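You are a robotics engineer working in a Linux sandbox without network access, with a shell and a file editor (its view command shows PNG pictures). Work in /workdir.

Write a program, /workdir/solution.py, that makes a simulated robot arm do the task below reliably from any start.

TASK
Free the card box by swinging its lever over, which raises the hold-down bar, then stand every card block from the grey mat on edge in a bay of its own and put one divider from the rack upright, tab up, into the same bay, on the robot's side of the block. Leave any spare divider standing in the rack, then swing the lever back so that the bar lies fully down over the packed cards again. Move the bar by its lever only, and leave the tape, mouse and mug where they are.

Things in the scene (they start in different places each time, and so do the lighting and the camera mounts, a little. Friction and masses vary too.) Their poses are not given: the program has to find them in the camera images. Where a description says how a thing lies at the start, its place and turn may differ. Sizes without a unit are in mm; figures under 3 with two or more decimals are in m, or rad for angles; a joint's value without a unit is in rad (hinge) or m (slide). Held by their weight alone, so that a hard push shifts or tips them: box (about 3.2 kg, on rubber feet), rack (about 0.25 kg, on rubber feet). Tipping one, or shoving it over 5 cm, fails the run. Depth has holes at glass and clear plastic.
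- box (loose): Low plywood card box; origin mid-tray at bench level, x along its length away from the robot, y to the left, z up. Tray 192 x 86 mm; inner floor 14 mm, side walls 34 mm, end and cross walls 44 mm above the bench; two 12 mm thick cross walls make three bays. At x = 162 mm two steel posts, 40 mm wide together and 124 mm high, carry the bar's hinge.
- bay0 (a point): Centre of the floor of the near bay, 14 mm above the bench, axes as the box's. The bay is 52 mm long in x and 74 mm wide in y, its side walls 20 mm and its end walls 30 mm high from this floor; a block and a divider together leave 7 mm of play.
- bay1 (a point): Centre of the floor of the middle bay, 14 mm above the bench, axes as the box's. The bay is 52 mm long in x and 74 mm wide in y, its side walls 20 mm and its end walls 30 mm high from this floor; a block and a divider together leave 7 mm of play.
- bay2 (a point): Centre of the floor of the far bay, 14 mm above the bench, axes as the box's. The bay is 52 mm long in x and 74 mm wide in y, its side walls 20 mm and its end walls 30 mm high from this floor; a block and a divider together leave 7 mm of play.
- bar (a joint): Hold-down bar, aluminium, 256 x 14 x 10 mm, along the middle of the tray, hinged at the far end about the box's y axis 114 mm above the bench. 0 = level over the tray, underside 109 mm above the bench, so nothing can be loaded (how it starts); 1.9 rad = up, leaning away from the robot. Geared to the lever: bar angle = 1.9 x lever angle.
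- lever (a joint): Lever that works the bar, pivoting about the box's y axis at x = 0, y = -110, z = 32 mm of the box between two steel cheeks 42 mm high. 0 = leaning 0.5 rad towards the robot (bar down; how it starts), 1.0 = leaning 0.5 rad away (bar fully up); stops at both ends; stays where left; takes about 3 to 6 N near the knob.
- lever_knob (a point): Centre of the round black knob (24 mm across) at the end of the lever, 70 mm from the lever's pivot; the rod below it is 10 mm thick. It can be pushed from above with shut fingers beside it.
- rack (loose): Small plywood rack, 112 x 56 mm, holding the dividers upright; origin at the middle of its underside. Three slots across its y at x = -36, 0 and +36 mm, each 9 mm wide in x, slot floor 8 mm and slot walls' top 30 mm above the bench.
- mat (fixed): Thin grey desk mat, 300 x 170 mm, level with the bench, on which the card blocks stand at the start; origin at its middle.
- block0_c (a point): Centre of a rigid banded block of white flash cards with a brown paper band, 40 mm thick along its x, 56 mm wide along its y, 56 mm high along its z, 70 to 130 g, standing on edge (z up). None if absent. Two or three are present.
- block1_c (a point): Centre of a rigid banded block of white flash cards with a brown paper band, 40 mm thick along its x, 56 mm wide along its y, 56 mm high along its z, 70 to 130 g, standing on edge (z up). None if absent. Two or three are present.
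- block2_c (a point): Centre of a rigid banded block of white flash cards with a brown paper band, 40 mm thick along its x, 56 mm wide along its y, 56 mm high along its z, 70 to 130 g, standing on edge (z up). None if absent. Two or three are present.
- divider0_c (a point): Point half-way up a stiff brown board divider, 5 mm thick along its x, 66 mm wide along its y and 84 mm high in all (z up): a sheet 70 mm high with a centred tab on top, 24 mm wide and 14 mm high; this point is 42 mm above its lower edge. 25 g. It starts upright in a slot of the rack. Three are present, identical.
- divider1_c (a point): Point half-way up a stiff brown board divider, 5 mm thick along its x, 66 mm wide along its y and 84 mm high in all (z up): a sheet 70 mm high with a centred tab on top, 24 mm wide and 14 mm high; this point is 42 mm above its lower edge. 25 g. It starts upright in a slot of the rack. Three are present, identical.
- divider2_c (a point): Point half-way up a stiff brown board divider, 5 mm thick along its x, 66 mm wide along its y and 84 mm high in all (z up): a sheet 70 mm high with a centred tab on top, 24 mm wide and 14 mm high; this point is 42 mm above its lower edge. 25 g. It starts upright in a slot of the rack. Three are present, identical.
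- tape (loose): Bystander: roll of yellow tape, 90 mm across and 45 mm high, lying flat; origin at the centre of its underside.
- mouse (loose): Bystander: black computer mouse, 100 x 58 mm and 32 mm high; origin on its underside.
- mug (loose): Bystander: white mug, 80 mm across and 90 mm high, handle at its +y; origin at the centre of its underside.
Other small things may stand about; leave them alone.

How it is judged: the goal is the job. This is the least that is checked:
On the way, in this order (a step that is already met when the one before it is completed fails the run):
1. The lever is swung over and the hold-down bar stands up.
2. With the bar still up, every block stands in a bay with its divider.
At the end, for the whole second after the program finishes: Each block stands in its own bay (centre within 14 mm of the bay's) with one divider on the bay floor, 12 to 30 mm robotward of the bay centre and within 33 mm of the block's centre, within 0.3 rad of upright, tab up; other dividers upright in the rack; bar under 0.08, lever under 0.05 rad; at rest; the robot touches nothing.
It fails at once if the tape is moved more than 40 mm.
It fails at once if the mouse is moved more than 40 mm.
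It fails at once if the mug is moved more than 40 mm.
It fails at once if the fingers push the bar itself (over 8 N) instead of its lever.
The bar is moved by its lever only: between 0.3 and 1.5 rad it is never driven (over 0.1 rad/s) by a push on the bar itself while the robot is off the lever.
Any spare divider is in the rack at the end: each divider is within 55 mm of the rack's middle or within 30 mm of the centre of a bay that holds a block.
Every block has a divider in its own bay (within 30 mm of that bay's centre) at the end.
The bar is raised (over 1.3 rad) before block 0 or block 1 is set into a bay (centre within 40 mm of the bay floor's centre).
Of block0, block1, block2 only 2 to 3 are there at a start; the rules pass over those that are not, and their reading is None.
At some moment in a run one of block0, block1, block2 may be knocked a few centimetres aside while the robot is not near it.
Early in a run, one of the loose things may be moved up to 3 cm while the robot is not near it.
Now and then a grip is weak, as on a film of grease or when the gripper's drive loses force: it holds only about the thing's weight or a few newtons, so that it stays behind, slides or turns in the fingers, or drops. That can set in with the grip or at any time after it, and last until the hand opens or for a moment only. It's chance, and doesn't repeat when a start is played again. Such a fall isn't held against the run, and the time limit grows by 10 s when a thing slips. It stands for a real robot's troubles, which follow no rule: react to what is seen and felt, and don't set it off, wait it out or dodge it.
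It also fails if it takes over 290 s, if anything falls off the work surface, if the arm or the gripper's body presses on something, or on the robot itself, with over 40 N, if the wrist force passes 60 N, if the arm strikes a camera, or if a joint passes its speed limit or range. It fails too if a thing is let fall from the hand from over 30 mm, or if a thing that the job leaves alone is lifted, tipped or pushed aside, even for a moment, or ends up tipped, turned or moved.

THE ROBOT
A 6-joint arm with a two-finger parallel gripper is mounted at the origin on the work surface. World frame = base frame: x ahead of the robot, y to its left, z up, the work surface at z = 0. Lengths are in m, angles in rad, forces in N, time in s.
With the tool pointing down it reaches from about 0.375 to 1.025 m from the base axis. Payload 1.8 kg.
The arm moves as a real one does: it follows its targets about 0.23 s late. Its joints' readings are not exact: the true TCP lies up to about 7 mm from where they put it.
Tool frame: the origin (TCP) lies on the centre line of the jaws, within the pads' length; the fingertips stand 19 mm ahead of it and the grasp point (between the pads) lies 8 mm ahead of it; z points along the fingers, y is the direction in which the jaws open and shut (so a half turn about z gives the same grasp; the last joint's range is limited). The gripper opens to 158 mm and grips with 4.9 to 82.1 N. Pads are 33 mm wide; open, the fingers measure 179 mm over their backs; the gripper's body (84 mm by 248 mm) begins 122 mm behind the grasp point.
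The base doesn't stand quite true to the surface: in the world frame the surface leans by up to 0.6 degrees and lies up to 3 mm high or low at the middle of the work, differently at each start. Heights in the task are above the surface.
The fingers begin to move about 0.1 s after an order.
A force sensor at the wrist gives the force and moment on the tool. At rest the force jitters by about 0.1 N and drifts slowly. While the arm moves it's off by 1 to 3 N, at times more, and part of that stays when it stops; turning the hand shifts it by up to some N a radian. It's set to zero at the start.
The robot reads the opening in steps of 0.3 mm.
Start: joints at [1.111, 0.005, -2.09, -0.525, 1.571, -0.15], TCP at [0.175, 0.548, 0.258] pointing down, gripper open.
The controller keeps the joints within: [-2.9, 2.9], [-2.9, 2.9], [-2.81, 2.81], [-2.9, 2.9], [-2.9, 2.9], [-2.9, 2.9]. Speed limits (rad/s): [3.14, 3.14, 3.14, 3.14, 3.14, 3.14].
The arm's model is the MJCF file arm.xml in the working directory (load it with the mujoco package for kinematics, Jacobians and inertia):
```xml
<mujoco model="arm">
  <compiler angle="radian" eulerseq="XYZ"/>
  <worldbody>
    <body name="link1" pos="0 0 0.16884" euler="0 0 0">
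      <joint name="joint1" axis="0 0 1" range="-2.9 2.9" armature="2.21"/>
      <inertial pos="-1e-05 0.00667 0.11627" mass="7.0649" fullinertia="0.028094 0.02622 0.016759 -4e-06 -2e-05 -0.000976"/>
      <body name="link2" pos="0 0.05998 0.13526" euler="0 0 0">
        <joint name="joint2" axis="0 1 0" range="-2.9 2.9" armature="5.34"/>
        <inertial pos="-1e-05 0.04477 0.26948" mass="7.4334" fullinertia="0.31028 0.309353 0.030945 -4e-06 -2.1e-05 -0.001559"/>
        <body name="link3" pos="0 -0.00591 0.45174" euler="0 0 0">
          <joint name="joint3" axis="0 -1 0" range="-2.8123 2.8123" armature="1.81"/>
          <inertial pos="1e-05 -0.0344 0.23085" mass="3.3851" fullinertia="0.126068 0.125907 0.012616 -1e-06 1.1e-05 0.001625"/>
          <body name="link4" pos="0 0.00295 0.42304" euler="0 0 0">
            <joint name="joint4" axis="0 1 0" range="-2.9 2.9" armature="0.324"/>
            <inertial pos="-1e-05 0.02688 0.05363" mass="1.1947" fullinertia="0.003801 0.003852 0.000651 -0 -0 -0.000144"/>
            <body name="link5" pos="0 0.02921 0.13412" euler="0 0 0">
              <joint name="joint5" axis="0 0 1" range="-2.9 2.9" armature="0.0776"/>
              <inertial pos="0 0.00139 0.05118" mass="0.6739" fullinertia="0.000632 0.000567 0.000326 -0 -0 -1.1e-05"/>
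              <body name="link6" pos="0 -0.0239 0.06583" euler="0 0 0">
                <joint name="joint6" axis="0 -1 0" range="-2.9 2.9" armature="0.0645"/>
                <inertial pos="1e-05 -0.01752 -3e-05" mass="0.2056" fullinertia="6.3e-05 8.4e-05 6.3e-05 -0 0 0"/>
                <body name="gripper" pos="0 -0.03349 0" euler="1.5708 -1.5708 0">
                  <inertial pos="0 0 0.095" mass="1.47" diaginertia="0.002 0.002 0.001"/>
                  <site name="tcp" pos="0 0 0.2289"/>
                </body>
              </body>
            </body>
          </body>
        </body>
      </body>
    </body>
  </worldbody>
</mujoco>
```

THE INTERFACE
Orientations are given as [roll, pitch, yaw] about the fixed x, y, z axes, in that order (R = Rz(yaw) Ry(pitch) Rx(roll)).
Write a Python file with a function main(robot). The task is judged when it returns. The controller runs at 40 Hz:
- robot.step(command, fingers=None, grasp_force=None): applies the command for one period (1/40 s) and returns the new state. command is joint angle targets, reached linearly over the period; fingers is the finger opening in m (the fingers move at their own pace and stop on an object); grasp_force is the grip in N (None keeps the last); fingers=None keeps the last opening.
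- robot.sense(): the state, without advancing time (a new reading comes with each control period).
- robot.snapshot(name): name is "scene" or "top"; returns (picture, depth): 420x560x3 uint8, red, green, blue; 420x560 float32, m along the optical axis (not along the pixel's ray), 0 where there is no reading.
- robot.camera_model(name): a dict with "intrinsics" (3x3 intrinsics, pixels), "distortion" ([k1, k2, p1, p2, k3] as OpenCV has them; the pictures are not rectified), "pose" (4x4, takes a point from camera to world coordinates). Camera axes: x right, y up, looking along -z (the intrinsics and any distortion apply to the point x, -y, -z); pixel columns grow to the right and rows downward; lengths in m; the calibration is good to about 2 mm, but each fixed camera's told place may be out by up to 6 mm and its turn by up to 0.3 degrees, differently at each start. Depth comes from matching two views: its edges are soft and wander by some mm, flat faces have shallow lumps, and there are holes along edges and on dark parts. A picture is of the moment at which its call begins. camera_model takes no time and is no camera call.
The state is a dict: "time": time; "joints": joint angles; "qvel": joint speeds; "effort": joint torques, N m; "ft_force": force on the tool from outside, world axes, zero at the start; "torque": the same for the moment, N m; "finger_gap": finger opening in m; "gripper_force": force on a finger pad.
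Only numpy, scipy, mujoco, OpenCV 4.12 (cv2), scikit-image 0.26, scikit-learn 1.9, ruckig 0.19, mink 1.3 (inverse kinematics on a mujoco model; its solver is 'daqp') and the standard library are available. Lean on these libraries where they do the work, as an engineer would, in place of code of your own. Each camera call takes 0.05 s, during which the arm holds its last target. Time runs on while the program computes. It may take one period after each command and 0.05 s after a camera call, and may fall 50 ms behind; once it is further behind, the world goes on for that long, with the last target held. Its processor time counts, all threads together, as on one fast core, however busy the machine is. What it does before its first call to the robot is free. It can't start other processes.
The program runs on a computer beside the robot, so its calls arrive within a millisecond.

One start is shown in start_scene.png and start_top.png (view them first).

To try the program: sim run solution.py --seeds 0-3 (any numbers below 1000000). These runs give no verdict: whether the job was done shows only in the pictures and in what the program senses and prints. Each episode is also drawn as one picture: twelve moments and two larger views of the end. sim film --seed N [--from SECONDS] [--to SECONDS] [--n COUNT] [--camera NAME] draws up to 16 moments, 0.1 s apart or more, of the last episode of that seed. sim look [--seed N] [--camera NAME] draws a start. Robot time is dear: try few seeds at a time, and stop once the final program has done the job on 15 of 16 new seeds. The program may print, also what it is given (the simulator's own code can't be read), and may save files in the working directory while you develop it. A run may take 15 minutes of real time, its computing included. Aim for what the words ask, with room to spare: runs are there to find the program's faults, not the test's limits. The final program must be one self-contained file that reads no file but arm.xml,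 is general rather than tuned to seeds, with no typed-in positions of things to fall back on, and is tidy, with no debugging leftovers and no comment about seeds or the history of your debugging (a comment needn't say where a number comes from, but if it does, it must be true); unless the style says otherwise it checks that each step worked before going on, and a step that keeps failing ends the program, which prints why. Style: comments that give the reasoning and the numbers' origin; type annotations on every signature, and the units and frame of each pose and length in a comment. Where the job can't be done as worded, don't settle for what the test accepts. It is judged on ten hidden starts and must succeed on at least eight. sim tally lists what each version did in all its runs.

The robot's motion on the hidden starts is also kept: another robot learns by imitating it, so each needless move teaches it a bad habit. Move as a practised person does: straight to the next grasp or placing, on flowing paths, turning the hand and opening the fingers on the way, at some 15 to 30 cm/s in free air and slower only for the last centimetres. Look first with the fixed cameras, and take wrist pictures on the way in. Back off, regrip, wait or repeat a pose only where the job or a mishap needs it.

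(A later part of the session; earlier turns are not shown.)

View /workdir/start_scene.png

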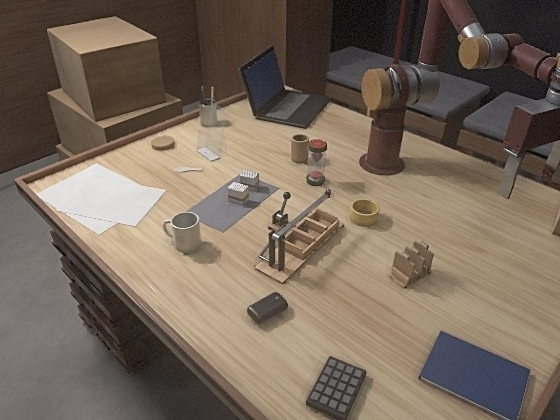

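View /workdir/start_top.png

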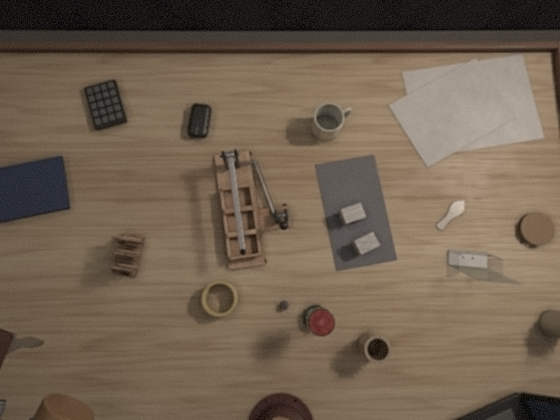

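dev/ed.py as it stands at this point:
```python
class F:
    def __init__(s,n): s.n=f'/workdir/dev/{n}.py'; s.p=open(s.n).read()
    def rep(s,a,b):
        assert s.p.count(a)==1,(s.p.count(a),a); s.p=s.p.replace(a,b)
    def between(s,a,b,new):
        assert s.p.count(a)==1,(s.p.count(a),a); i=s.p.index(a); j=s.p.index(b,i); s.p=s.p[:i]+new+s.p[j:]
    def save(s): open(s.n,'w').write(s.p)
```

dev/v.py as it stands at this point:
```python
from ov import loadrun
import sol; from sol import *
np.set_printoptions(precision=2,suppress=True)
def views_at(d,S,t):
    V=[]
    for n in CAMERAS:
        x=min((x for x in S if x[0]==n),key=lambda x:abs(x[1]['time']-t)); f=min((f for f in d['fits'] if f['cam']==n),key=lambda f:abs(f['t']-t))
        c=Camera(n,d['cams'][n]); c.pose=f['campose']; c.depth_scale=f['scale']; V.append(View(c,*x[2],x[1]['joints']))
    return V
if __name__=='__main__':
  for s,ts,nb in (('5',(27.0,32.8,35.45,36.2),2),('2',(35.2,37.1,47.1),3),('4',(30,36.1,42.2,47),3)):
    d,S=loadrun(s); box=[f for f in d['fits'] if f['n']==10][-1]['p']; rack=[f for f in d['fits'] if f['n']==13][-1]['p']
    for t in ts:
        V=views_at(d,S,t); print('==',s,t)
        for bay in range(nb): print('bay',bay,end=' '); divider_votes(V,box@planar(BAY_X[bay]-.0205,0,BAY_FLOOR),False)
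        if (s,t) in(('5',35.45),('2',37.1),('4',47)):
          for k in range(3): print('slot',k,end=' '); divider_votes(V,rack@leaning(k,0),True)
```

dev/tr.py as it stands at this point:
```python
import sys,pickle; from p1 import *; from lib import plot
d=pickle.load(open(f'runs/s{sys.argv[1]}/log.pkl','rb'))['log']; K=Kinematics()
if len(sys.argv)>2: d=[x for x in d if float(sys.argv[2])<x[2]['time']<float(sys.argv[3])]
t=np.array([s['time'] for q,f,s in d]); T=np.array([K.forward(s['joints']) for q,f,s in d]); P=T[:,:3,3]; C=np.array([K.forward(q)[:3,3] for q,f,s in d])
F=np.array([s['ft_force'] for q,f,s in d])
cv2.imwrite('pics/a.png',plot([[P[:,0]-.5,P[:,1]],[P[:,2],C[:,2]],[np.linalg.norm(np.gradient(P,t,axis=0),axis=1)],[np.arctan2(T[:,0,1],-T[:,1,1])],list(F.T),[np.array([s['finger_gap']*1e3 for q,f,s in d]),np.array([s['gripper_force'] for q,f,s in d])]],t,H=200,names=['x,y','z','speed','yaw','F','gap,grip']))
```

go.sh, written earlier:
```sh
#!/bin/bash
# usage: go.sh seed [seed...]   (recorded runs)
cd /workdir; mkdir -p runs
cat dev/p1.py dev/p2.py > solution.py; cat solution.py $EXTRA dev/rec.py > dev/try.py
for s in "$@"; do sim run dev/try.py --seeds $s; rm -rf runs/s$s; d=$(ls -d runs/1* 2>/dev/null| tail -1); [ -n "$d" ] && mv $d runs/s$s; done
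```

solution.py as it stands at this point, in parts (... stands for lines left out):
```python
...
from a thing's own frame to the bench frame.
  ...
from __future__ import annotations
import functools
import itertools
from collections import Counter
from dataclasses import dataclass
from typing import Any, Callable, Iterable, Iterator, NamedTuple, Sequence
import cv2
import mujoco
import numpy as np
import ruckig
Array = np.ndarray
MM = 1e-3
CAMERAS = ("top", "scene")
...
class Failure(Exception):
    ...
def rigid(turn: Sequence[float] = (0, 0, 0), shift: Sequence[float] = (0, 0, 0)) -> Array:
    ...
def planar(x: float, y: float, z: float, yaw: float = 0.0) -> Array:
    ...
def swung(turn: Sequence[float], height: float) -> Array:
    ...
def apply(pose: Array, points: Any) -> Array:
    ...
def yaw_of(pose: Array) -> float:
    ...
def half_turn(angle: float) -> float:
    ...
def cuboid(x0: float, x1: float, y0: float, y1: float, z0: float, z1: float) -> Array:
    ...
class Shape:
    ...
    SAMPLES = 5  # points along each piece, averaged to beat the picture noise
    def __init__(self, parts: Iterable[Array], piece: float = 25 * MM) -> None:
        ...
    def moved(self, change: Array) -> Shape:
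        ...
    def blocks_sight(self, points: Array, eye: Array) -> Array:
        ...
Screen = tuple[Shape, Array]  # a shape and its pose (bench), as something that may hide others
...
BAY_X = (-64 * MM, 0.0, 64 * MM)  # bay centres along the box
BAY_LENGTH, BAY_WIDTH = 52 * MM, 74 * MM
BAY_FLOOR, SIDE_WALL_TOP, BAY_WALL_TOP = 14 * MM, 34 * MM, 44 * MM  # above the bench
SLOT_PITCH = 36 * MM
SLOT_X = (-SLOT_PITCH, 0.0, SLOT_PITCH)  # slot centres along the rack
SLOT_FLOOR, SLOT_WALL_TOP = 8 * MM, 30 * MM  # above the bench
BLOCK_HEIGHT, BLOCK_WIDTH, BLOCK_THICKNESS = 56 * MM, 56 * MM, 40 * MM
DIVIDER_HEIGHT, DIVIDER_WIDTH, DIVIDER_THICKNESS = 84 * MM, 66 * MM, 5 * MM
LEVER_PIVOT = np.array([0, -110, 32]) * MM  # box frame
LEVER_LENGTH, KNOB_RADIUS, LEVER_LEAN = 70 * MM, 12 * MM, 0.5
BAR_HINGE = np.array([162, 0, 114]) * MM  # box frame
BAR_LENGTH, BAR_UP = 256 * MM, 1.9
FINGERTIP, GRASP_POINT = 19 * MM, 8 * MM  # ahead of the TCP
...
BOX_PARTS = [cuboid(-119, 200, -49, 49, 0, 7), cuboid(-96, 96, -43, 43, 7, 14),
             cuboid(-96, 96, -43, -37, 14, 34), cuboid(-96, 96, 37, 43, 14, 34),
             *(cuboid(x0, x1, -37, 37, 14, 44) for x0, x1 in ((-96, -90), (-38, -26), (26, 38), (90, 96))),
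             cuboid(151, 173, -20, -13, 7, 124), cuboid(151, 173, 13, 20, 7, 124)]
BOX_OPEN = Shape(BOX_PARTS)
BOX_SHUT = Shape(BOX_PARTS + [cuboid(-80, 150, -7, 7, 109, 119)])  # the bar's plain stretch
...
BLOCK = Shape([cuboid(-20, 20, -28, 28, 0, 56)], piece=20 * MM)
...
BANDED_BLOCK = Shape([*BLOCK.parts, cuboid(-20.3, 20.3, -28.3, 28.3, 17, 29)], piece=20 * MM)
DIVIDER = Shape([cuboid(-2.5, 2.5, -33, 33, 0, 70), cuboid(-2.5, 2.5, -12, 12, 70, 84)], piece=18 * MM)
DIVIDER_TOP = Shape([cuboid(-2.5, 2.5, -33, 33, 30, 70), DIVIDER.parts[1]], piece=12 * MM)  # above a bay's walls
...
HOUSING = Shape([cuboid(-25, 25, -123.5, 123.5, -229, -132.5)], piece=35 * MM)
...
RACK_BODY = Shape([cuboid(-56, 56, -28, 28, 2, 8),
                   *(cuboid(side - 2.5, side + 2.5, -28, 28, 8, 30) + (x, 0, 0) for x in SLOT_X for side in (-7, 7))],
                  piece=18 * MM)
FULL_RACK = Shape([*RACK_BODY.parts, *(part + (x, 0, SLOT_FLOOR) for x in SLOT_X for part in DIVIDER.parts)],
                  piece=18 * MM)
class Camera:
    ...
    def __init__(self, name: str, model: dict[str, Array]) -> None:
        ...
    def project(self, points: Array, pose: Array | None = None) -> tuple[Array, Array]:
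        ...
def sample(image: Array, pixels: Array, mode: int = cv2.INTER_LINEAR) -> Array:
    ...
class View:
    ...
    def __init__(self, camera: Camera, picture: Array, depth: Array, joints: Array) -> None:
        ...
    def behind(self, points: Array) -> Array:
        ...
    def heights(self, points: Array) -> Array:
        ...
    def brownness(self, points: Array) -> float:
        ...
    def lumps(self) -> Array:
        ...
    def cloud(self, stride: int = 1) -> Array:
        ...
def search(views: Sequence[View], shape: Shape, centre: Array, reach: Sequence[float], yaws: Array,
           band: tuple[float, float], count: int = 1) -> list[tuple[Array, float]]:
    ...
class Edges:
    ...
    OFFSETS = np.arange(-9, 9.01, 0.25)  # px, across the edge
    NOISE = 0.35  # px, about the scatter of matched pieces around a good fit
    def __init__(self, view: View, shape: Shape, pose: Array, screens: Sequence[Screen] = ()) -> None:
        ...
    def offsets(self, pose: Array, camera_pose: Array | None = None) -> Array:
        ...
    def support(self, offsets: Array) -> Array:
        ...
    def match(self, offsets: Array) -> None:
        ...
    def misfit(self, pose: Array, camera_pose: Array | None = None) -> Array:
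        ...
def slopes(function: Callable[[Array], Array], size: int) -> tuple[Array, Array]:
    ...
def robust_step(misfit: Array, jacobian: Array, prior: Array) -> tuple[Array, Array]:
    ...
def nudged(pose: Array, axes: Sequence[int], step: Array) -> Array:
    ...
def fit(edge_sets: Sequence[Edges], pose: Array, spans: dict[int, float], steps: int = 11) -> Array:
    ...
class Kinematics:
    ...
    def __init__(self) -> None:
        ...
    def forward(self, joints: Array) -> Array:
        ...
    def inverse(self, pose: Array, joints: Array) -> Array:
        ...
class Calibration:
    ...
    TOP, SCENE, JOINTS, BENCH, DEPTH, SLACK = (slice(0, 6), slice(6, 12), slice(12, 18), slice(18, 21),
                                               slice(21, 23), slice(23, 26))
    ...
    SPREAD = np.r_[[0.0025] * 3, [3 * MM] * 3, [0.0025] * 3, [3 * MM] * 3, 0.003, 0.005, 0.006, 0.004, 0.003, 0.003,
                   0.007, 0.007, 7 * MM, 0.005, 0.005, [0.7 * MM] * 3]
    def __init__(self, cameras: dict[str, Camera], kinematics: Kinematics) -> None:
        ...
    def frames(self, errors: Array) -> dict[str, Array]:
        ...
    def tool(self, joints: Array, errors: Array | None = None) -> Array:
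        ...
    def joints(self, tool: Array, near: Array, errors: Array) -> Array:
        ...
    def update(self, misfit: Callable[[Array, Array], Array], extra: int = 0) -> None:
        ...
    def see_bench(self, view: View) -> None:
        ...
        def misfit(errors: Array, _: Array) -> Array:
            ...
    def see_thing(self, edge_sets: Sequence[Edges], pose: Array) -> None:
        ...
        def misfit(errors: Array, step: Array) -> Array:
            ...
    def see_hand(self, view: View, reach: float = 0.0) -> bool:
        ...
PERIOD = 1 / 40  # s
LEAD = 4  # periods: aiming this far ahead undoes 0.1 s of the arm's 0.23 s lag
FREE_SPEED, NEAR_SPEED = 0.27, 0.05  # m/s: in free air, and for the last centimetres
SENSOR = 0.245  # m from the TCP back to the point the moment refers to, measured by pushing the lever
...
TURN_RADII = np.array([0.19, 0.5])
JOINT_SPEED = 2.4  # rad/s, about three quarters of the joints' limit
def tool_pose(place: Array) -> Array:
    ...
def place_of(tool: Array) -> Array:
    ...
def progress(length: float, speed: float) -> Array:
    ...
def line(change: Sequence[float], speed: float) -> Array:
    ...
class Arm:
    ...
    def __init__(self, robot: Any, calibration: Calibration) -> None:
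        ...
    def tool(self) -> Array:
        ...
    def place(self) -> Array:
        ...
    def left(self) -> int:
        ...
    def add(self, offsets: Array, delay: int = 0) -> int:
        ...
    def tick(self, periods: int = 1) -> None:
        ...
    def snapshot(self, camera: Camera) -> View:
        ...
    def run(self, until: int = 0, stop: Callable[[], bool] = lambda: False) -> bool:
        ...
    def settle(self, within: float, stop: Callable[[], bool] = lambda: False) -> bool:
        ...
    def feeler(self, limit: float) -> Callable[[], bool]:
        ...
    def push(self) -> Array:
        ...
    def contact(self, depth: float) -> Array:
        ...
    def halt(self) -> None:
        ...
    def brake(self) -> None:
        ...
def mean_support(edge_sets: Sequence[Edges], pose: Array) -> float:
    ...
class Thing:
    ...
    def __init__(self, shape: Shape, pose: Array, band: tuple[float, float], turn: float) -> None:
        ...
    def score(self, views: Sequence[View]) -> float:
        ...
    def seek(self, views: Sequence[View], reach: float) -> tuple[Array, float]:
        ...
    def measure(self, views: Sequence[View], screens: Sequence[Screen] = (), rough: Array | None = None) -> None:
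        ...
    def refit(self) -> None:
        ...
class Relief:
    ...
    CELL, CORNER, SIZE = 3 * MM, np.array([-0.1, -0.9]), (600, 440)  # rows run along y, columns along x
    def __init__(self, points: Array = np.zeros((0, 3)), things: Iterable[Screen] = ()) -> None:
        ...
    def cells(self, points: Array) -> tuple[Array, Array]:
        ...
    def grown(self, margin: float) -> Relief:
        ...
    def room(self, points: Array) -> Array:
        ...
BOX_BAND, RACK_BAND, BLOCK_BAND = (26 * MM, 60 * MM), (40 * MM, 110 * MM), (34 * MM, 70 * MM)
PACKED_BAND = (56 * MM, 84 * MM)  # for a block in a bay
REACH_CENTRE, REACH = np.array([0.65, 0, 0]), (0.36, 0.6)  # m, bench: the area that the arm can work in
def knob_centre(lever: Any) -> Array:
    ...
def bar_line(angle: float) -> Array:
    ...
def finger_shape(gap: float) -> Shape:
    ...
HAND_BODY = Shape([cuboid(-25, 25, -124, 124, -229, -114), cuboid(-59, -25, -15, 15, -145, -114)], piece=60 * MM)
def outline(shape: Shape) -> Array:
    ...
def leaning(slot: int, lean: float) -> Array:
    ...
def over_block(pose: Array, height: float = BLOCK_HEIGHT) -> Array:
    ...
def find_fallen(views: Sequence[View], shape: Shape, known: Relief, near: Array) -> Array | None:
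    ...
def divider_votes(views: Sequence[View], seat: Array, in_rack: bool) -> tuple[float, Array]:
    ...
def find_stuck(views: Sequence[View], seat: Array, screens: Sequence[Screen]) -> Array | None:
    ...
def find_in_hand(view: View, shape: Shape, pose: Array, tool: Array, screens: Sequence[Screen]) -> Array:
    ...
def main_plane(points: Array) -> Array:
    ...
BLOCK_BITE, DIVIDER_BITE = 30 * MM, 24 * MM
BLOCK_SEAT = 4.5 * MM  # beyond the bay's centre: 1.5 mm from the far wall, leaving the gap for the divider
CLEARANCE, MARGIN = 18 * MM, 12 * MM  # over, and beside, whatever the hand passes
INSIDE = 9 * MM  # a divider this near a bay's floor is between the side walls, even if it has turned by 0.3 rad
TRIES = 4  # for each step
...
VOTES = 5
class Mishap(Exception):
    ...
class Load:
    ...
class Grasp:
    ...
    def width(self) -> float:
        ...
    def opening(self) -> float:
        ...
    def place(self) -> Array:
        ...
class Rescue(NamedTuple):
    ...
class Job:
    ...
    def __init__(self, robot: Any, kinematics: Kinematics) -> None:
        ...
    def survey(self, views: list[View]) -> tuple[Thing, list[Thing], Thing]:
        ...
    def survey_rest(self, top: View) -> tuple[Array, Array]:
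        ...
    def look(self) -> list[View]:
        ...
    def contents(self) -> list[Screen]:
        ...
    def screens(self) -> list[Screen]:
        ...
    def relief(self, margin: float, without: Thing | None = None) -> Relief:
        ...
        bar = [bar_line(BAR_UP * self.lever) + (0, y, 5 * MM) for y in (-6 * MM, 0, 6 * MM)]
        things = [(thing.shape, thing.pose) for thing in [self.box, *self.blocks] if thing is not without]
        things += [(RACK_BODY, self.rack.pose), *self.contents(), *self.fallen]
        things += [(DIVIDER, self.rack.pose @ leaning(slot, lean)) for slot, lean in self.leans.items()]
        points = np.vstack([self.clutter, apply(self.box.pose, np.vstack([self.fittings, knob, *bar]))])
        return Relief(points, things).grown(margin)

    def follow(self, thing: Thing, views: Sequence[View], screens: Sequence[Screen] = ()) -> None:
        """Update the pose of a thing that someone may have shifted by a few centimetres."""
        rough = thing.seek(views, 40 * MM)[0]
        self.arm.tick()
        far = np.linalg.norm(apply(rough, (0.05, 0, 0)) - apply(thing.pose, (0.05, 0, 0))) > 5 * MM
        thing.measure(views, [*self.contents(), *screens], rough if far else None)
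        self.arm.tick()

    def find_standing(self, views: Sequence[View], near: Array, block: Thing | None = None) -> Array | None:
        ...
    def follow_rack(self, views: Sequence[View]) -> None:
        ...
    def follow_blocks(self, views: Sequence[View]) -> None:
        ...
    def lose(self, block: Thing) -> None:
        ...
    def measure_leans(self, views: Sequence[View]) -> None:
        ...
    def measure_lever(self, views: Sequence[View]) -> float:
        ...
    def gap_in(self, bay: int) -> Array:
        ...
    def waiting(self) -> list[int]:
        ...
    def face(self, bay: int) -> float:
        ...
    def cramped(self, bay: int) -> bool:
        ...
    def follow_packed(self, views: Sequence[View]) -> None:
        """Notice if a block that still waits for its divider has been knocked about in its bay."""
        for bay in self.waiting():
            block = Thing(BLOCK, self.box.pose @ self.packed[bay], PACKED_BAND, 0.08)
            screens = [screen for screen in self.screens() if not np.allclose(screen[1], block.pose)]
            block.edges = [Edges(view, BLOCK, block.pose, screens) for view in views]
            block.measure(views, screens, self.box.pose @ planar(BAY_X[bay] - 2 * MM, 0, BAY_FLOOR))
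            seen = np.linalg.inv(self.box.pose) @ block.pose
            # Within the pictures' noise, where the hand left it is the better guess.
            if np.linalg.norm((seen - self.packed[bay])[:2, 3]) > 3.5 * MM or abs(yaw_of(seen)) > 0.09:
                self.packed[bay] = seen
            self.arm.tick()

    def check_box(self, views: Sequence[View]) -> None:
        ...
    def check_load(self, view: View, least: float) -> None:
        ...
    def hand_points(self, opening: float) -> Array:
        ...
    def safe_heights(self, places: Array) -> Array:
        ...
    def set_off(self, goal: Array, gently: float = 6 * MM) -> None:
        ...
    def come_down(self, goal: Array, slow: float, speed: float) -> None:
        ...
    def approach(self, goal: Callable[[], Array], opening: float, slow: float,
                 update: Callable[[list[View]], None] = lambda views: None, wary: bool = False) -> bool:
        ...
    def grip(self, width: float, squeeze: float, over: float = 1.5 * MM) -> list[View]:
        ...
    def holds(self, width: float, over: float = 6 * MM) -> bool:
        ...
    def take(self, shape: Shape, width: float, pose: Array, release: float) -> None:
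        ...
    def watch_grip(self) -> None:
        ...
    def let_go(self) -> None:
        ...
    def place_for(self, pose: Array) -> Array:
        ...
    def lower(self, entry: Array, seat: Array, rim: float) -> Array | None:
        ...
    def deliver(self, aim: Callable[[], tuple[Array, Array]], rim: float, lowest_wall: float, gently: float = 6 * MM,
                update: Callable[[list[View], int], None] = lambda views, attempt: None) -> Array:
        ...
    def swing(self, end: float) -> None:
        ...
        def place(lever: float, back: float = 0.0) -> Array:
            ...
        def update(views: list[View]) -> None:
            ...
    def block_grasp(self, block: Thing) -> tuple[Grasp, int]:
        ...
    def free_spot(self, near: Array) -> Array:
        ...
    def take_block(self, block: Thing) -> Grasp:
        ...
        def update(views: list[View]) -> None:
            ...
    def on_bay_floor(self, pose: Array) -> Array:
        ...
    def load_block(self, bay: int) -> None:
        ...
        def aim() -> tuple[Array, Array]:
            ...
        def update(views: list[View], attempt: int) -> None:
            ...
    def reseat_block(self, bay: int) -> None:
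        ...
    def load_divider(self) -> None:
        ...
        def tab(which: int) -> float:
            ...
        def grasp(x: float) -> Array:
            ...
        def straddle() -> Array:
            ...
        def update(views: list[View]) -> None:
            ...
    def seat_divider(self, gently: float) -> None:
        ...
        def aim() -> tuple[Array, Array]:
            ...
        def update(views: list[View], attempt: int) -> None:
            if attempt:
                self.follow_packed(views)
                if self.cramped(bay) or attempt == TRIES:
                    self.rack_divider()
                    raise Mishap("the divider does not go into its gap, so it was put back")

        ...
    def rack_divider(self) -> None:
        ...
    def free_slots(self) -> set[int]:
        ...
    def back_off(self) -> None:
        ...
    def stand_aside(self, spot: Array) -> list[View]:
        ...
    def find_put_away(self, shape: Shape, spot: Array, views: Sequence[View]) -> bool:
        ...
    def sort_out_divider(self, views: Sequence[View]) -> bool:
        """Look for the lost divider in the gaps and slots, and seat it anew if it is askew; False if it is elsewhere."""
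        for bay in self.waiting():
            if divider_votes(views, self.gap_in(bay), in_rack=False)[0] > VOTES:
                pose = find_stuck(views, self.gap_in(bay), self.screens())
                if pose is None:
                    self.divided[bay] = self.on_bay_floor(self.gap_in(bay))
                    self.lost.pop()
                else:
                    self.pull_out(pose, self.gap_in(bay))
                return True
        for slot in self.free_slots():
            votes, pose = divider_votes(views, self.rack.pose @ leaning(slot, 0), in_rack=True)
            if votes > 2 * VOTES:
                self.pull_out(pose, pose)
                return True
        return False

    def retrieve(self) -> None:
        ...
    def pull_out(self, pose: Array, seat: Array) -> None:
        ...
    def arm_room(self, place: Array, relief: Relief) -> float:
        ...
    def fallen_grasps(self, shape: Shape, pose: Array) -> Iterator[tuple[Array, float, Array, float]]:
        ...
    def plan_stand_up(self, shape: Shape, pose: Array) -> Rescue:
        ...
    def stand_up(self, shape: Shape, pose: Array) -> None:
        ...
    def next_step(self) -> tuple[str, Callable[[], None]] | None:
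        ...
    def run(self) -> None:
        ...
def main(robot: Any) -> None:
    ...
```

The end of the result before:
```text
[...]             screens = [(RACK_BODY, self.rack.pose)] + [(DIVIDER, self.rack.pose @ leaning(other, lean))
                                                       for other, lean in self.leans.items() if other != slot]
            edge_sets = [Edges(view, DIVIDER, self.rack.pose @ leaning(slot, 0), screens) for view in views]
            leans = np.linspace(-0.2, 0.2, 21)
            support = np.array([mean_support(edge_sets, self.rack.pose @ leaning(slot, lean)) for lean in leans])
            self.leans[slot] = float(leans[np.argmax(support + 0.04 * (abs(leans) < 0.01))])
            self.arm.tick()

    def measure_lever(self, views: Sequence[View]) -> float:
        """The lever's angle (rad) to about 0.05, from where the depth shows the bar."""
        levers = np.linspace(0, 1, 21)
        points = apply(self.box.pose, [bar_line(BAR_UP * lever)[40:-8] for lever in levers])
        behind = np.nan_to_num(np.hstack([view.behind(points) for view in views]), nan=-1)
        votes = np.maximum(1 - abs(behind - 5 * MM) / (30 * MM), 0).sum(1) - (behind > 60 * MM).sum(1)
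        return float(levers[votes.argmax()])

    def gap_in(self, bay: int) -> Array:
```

```bash
cd /workdir/dev; python - <<'E'
from ed import F
f=F('p3')
f.rep("def follow(self, thing: Thing, views: Sequence[View], screens: Sequence[Screen] = ())","def follow(self, thing: Thing, views: Sequence[View])")
f.rep("[*self.contents(), *screens], rough","self.contents(), rough")
f.rep("Look for the lost divider in the gaps and slots, and seat it anew if it is askew; False if it is elsewhere.","Look for the lost divider in the gaps and slots, and seat it anew if askew; False if it is elsewhere.")
f.save()
E
cat p1.py p2.py p3.py > sol.py; cp sol.py ../solution.py; cat > v7.py <<'E'
import os; os.chdir('/workdir')
from v import *
from types import SimpleNamespace as N
for s,t,nb,div in (('24',32.3,2,[1]),('24',25,2,[]),('29',35.5,2,[1]),('32',27.25,2,[]),('32',23.9,2,[]),('32',30.4,2,[]),('28',38.4,3,[2]),('28',27.4,3,[]),('31',32.3,3,[]),('33',44.1,3,[2]),('34',53.1,2,[1]),('30',28.5,2,[])):
    d,S=loadrun(s); j=Job.__new__(Job); j.box=N(pose=[f for f in d['fits'] if f['n']==10][-1]['p'],shape=BOX_OPEN); j.arm=N(tick=lambda:0)
    j.packed={b:planar(BAY_X[b]+.004,0,BAY_FLOOR) for b in range(nb)}; j.divided={b:planar(BAY_X[b]-.021,0,BAY_FLOOR) for b in div}
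    j.follow_packed(views_at(d,S,t)); print(s,t,[((p[:2,3]-(BAY_X[b],0))*1e3,j.cramped(b)) for b,p in j.packed.items()])
E
python v7.py
```

```text
24 32.3 [(array([ 5.33, -8.04]), False), (array([4., 0.]), False)]
24 25 [(array([4., 0.]), False), (array([4., 0.]), False)]
29 35.5 [(array([ 6.21, -9.63]), False), (array([4., 0.]), False)]
32 27.25 [(array([ 4.92, -5.25]), False), (array([8.23, 0.35]), False)]
32 23.9 [(array([ 4.78, -4.53]), False), (array([4., 0.]), False)]
32 30.4 [(array([ 4.66, -4.69]), False), (array([-5.63,  1.37]), True)]
28 38.4 [(array([4., 0.]), False), (array([-5.32, -7.86]), True), (array([4., 0.]), False)]
28 27.4 [(array([4., 0.]), False), (array([4., 0.]), False), (array([4., 0.]), False)]
31 32.3 [(array([4., 0.]), False), (array([4., 0.]), False), (array([4., 0.]), False)]
33 44.1 [(array([4., 0.]), False), (array([4., 0.]), False), (array([4., 0.]), False)]
34 53.1 [(array([4., 0.]), False), (array([4., 0.]), False)]
30 28.5 [(array([4., 0.]), False), (array([4., 0.]), False)]
```

```bash
cd /workdir/dev; python - <<'E'
from ed import F
f=F('p3')
f.rep("""            if np.linalg.norm((seen - self.packed[bay])[:2, 3]) > 3.5 * MM or abs(yaw_of(seen)) > 0.09:
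                self.packed[bay] = seen
""","""            moved = np.linalg.norm((seen - self.packed[bay])[:2, 3]) > 3.5 * MM or abs(yaw_of(seen)) > 0.09
            if moved and seen[0, 3] < BAY_X[bay] + 7.5 * MM:  # any farther would be inside the far wall
                self.packed[bay] = seen
""")
f.rep("if self.cramped(bay) or attempt == TRIES:","if self.cramped(bay) or attempt == TRIES - 1:")
f.save()
E
cd ..; dev/go.sh 100 101 | cut -c1-140; python dev/tr.py 100 0 25
```

View /workdir/pics/a.png

```text
seed 100: ran (57.57 s, 0.99 s of it while the program computed)
  peaks (forces smoothed over 0.04 s; joint_speed as a share of its limit): {'wrist_N': 16.97, 'joint_speed': 0.36}
  printed:
     56.12 Done: the box is packed and shut.
seed 100 drawn, picture: /workdir/pics/film_62_100.png
1 run
seed 101: ran (57.29 s, 0.64 s of it while the program computed)
  peaks (forces smoothed over 0.04 s; joint_speed as a share of its limit): {'wrist_N': 17.54, 'joint_speed': 0.67}
  printed:
     55.88 Done: the box is packed and shut.
seed 101 drawn, picture: /workdir/pics/film_63_101.png
1 run
```

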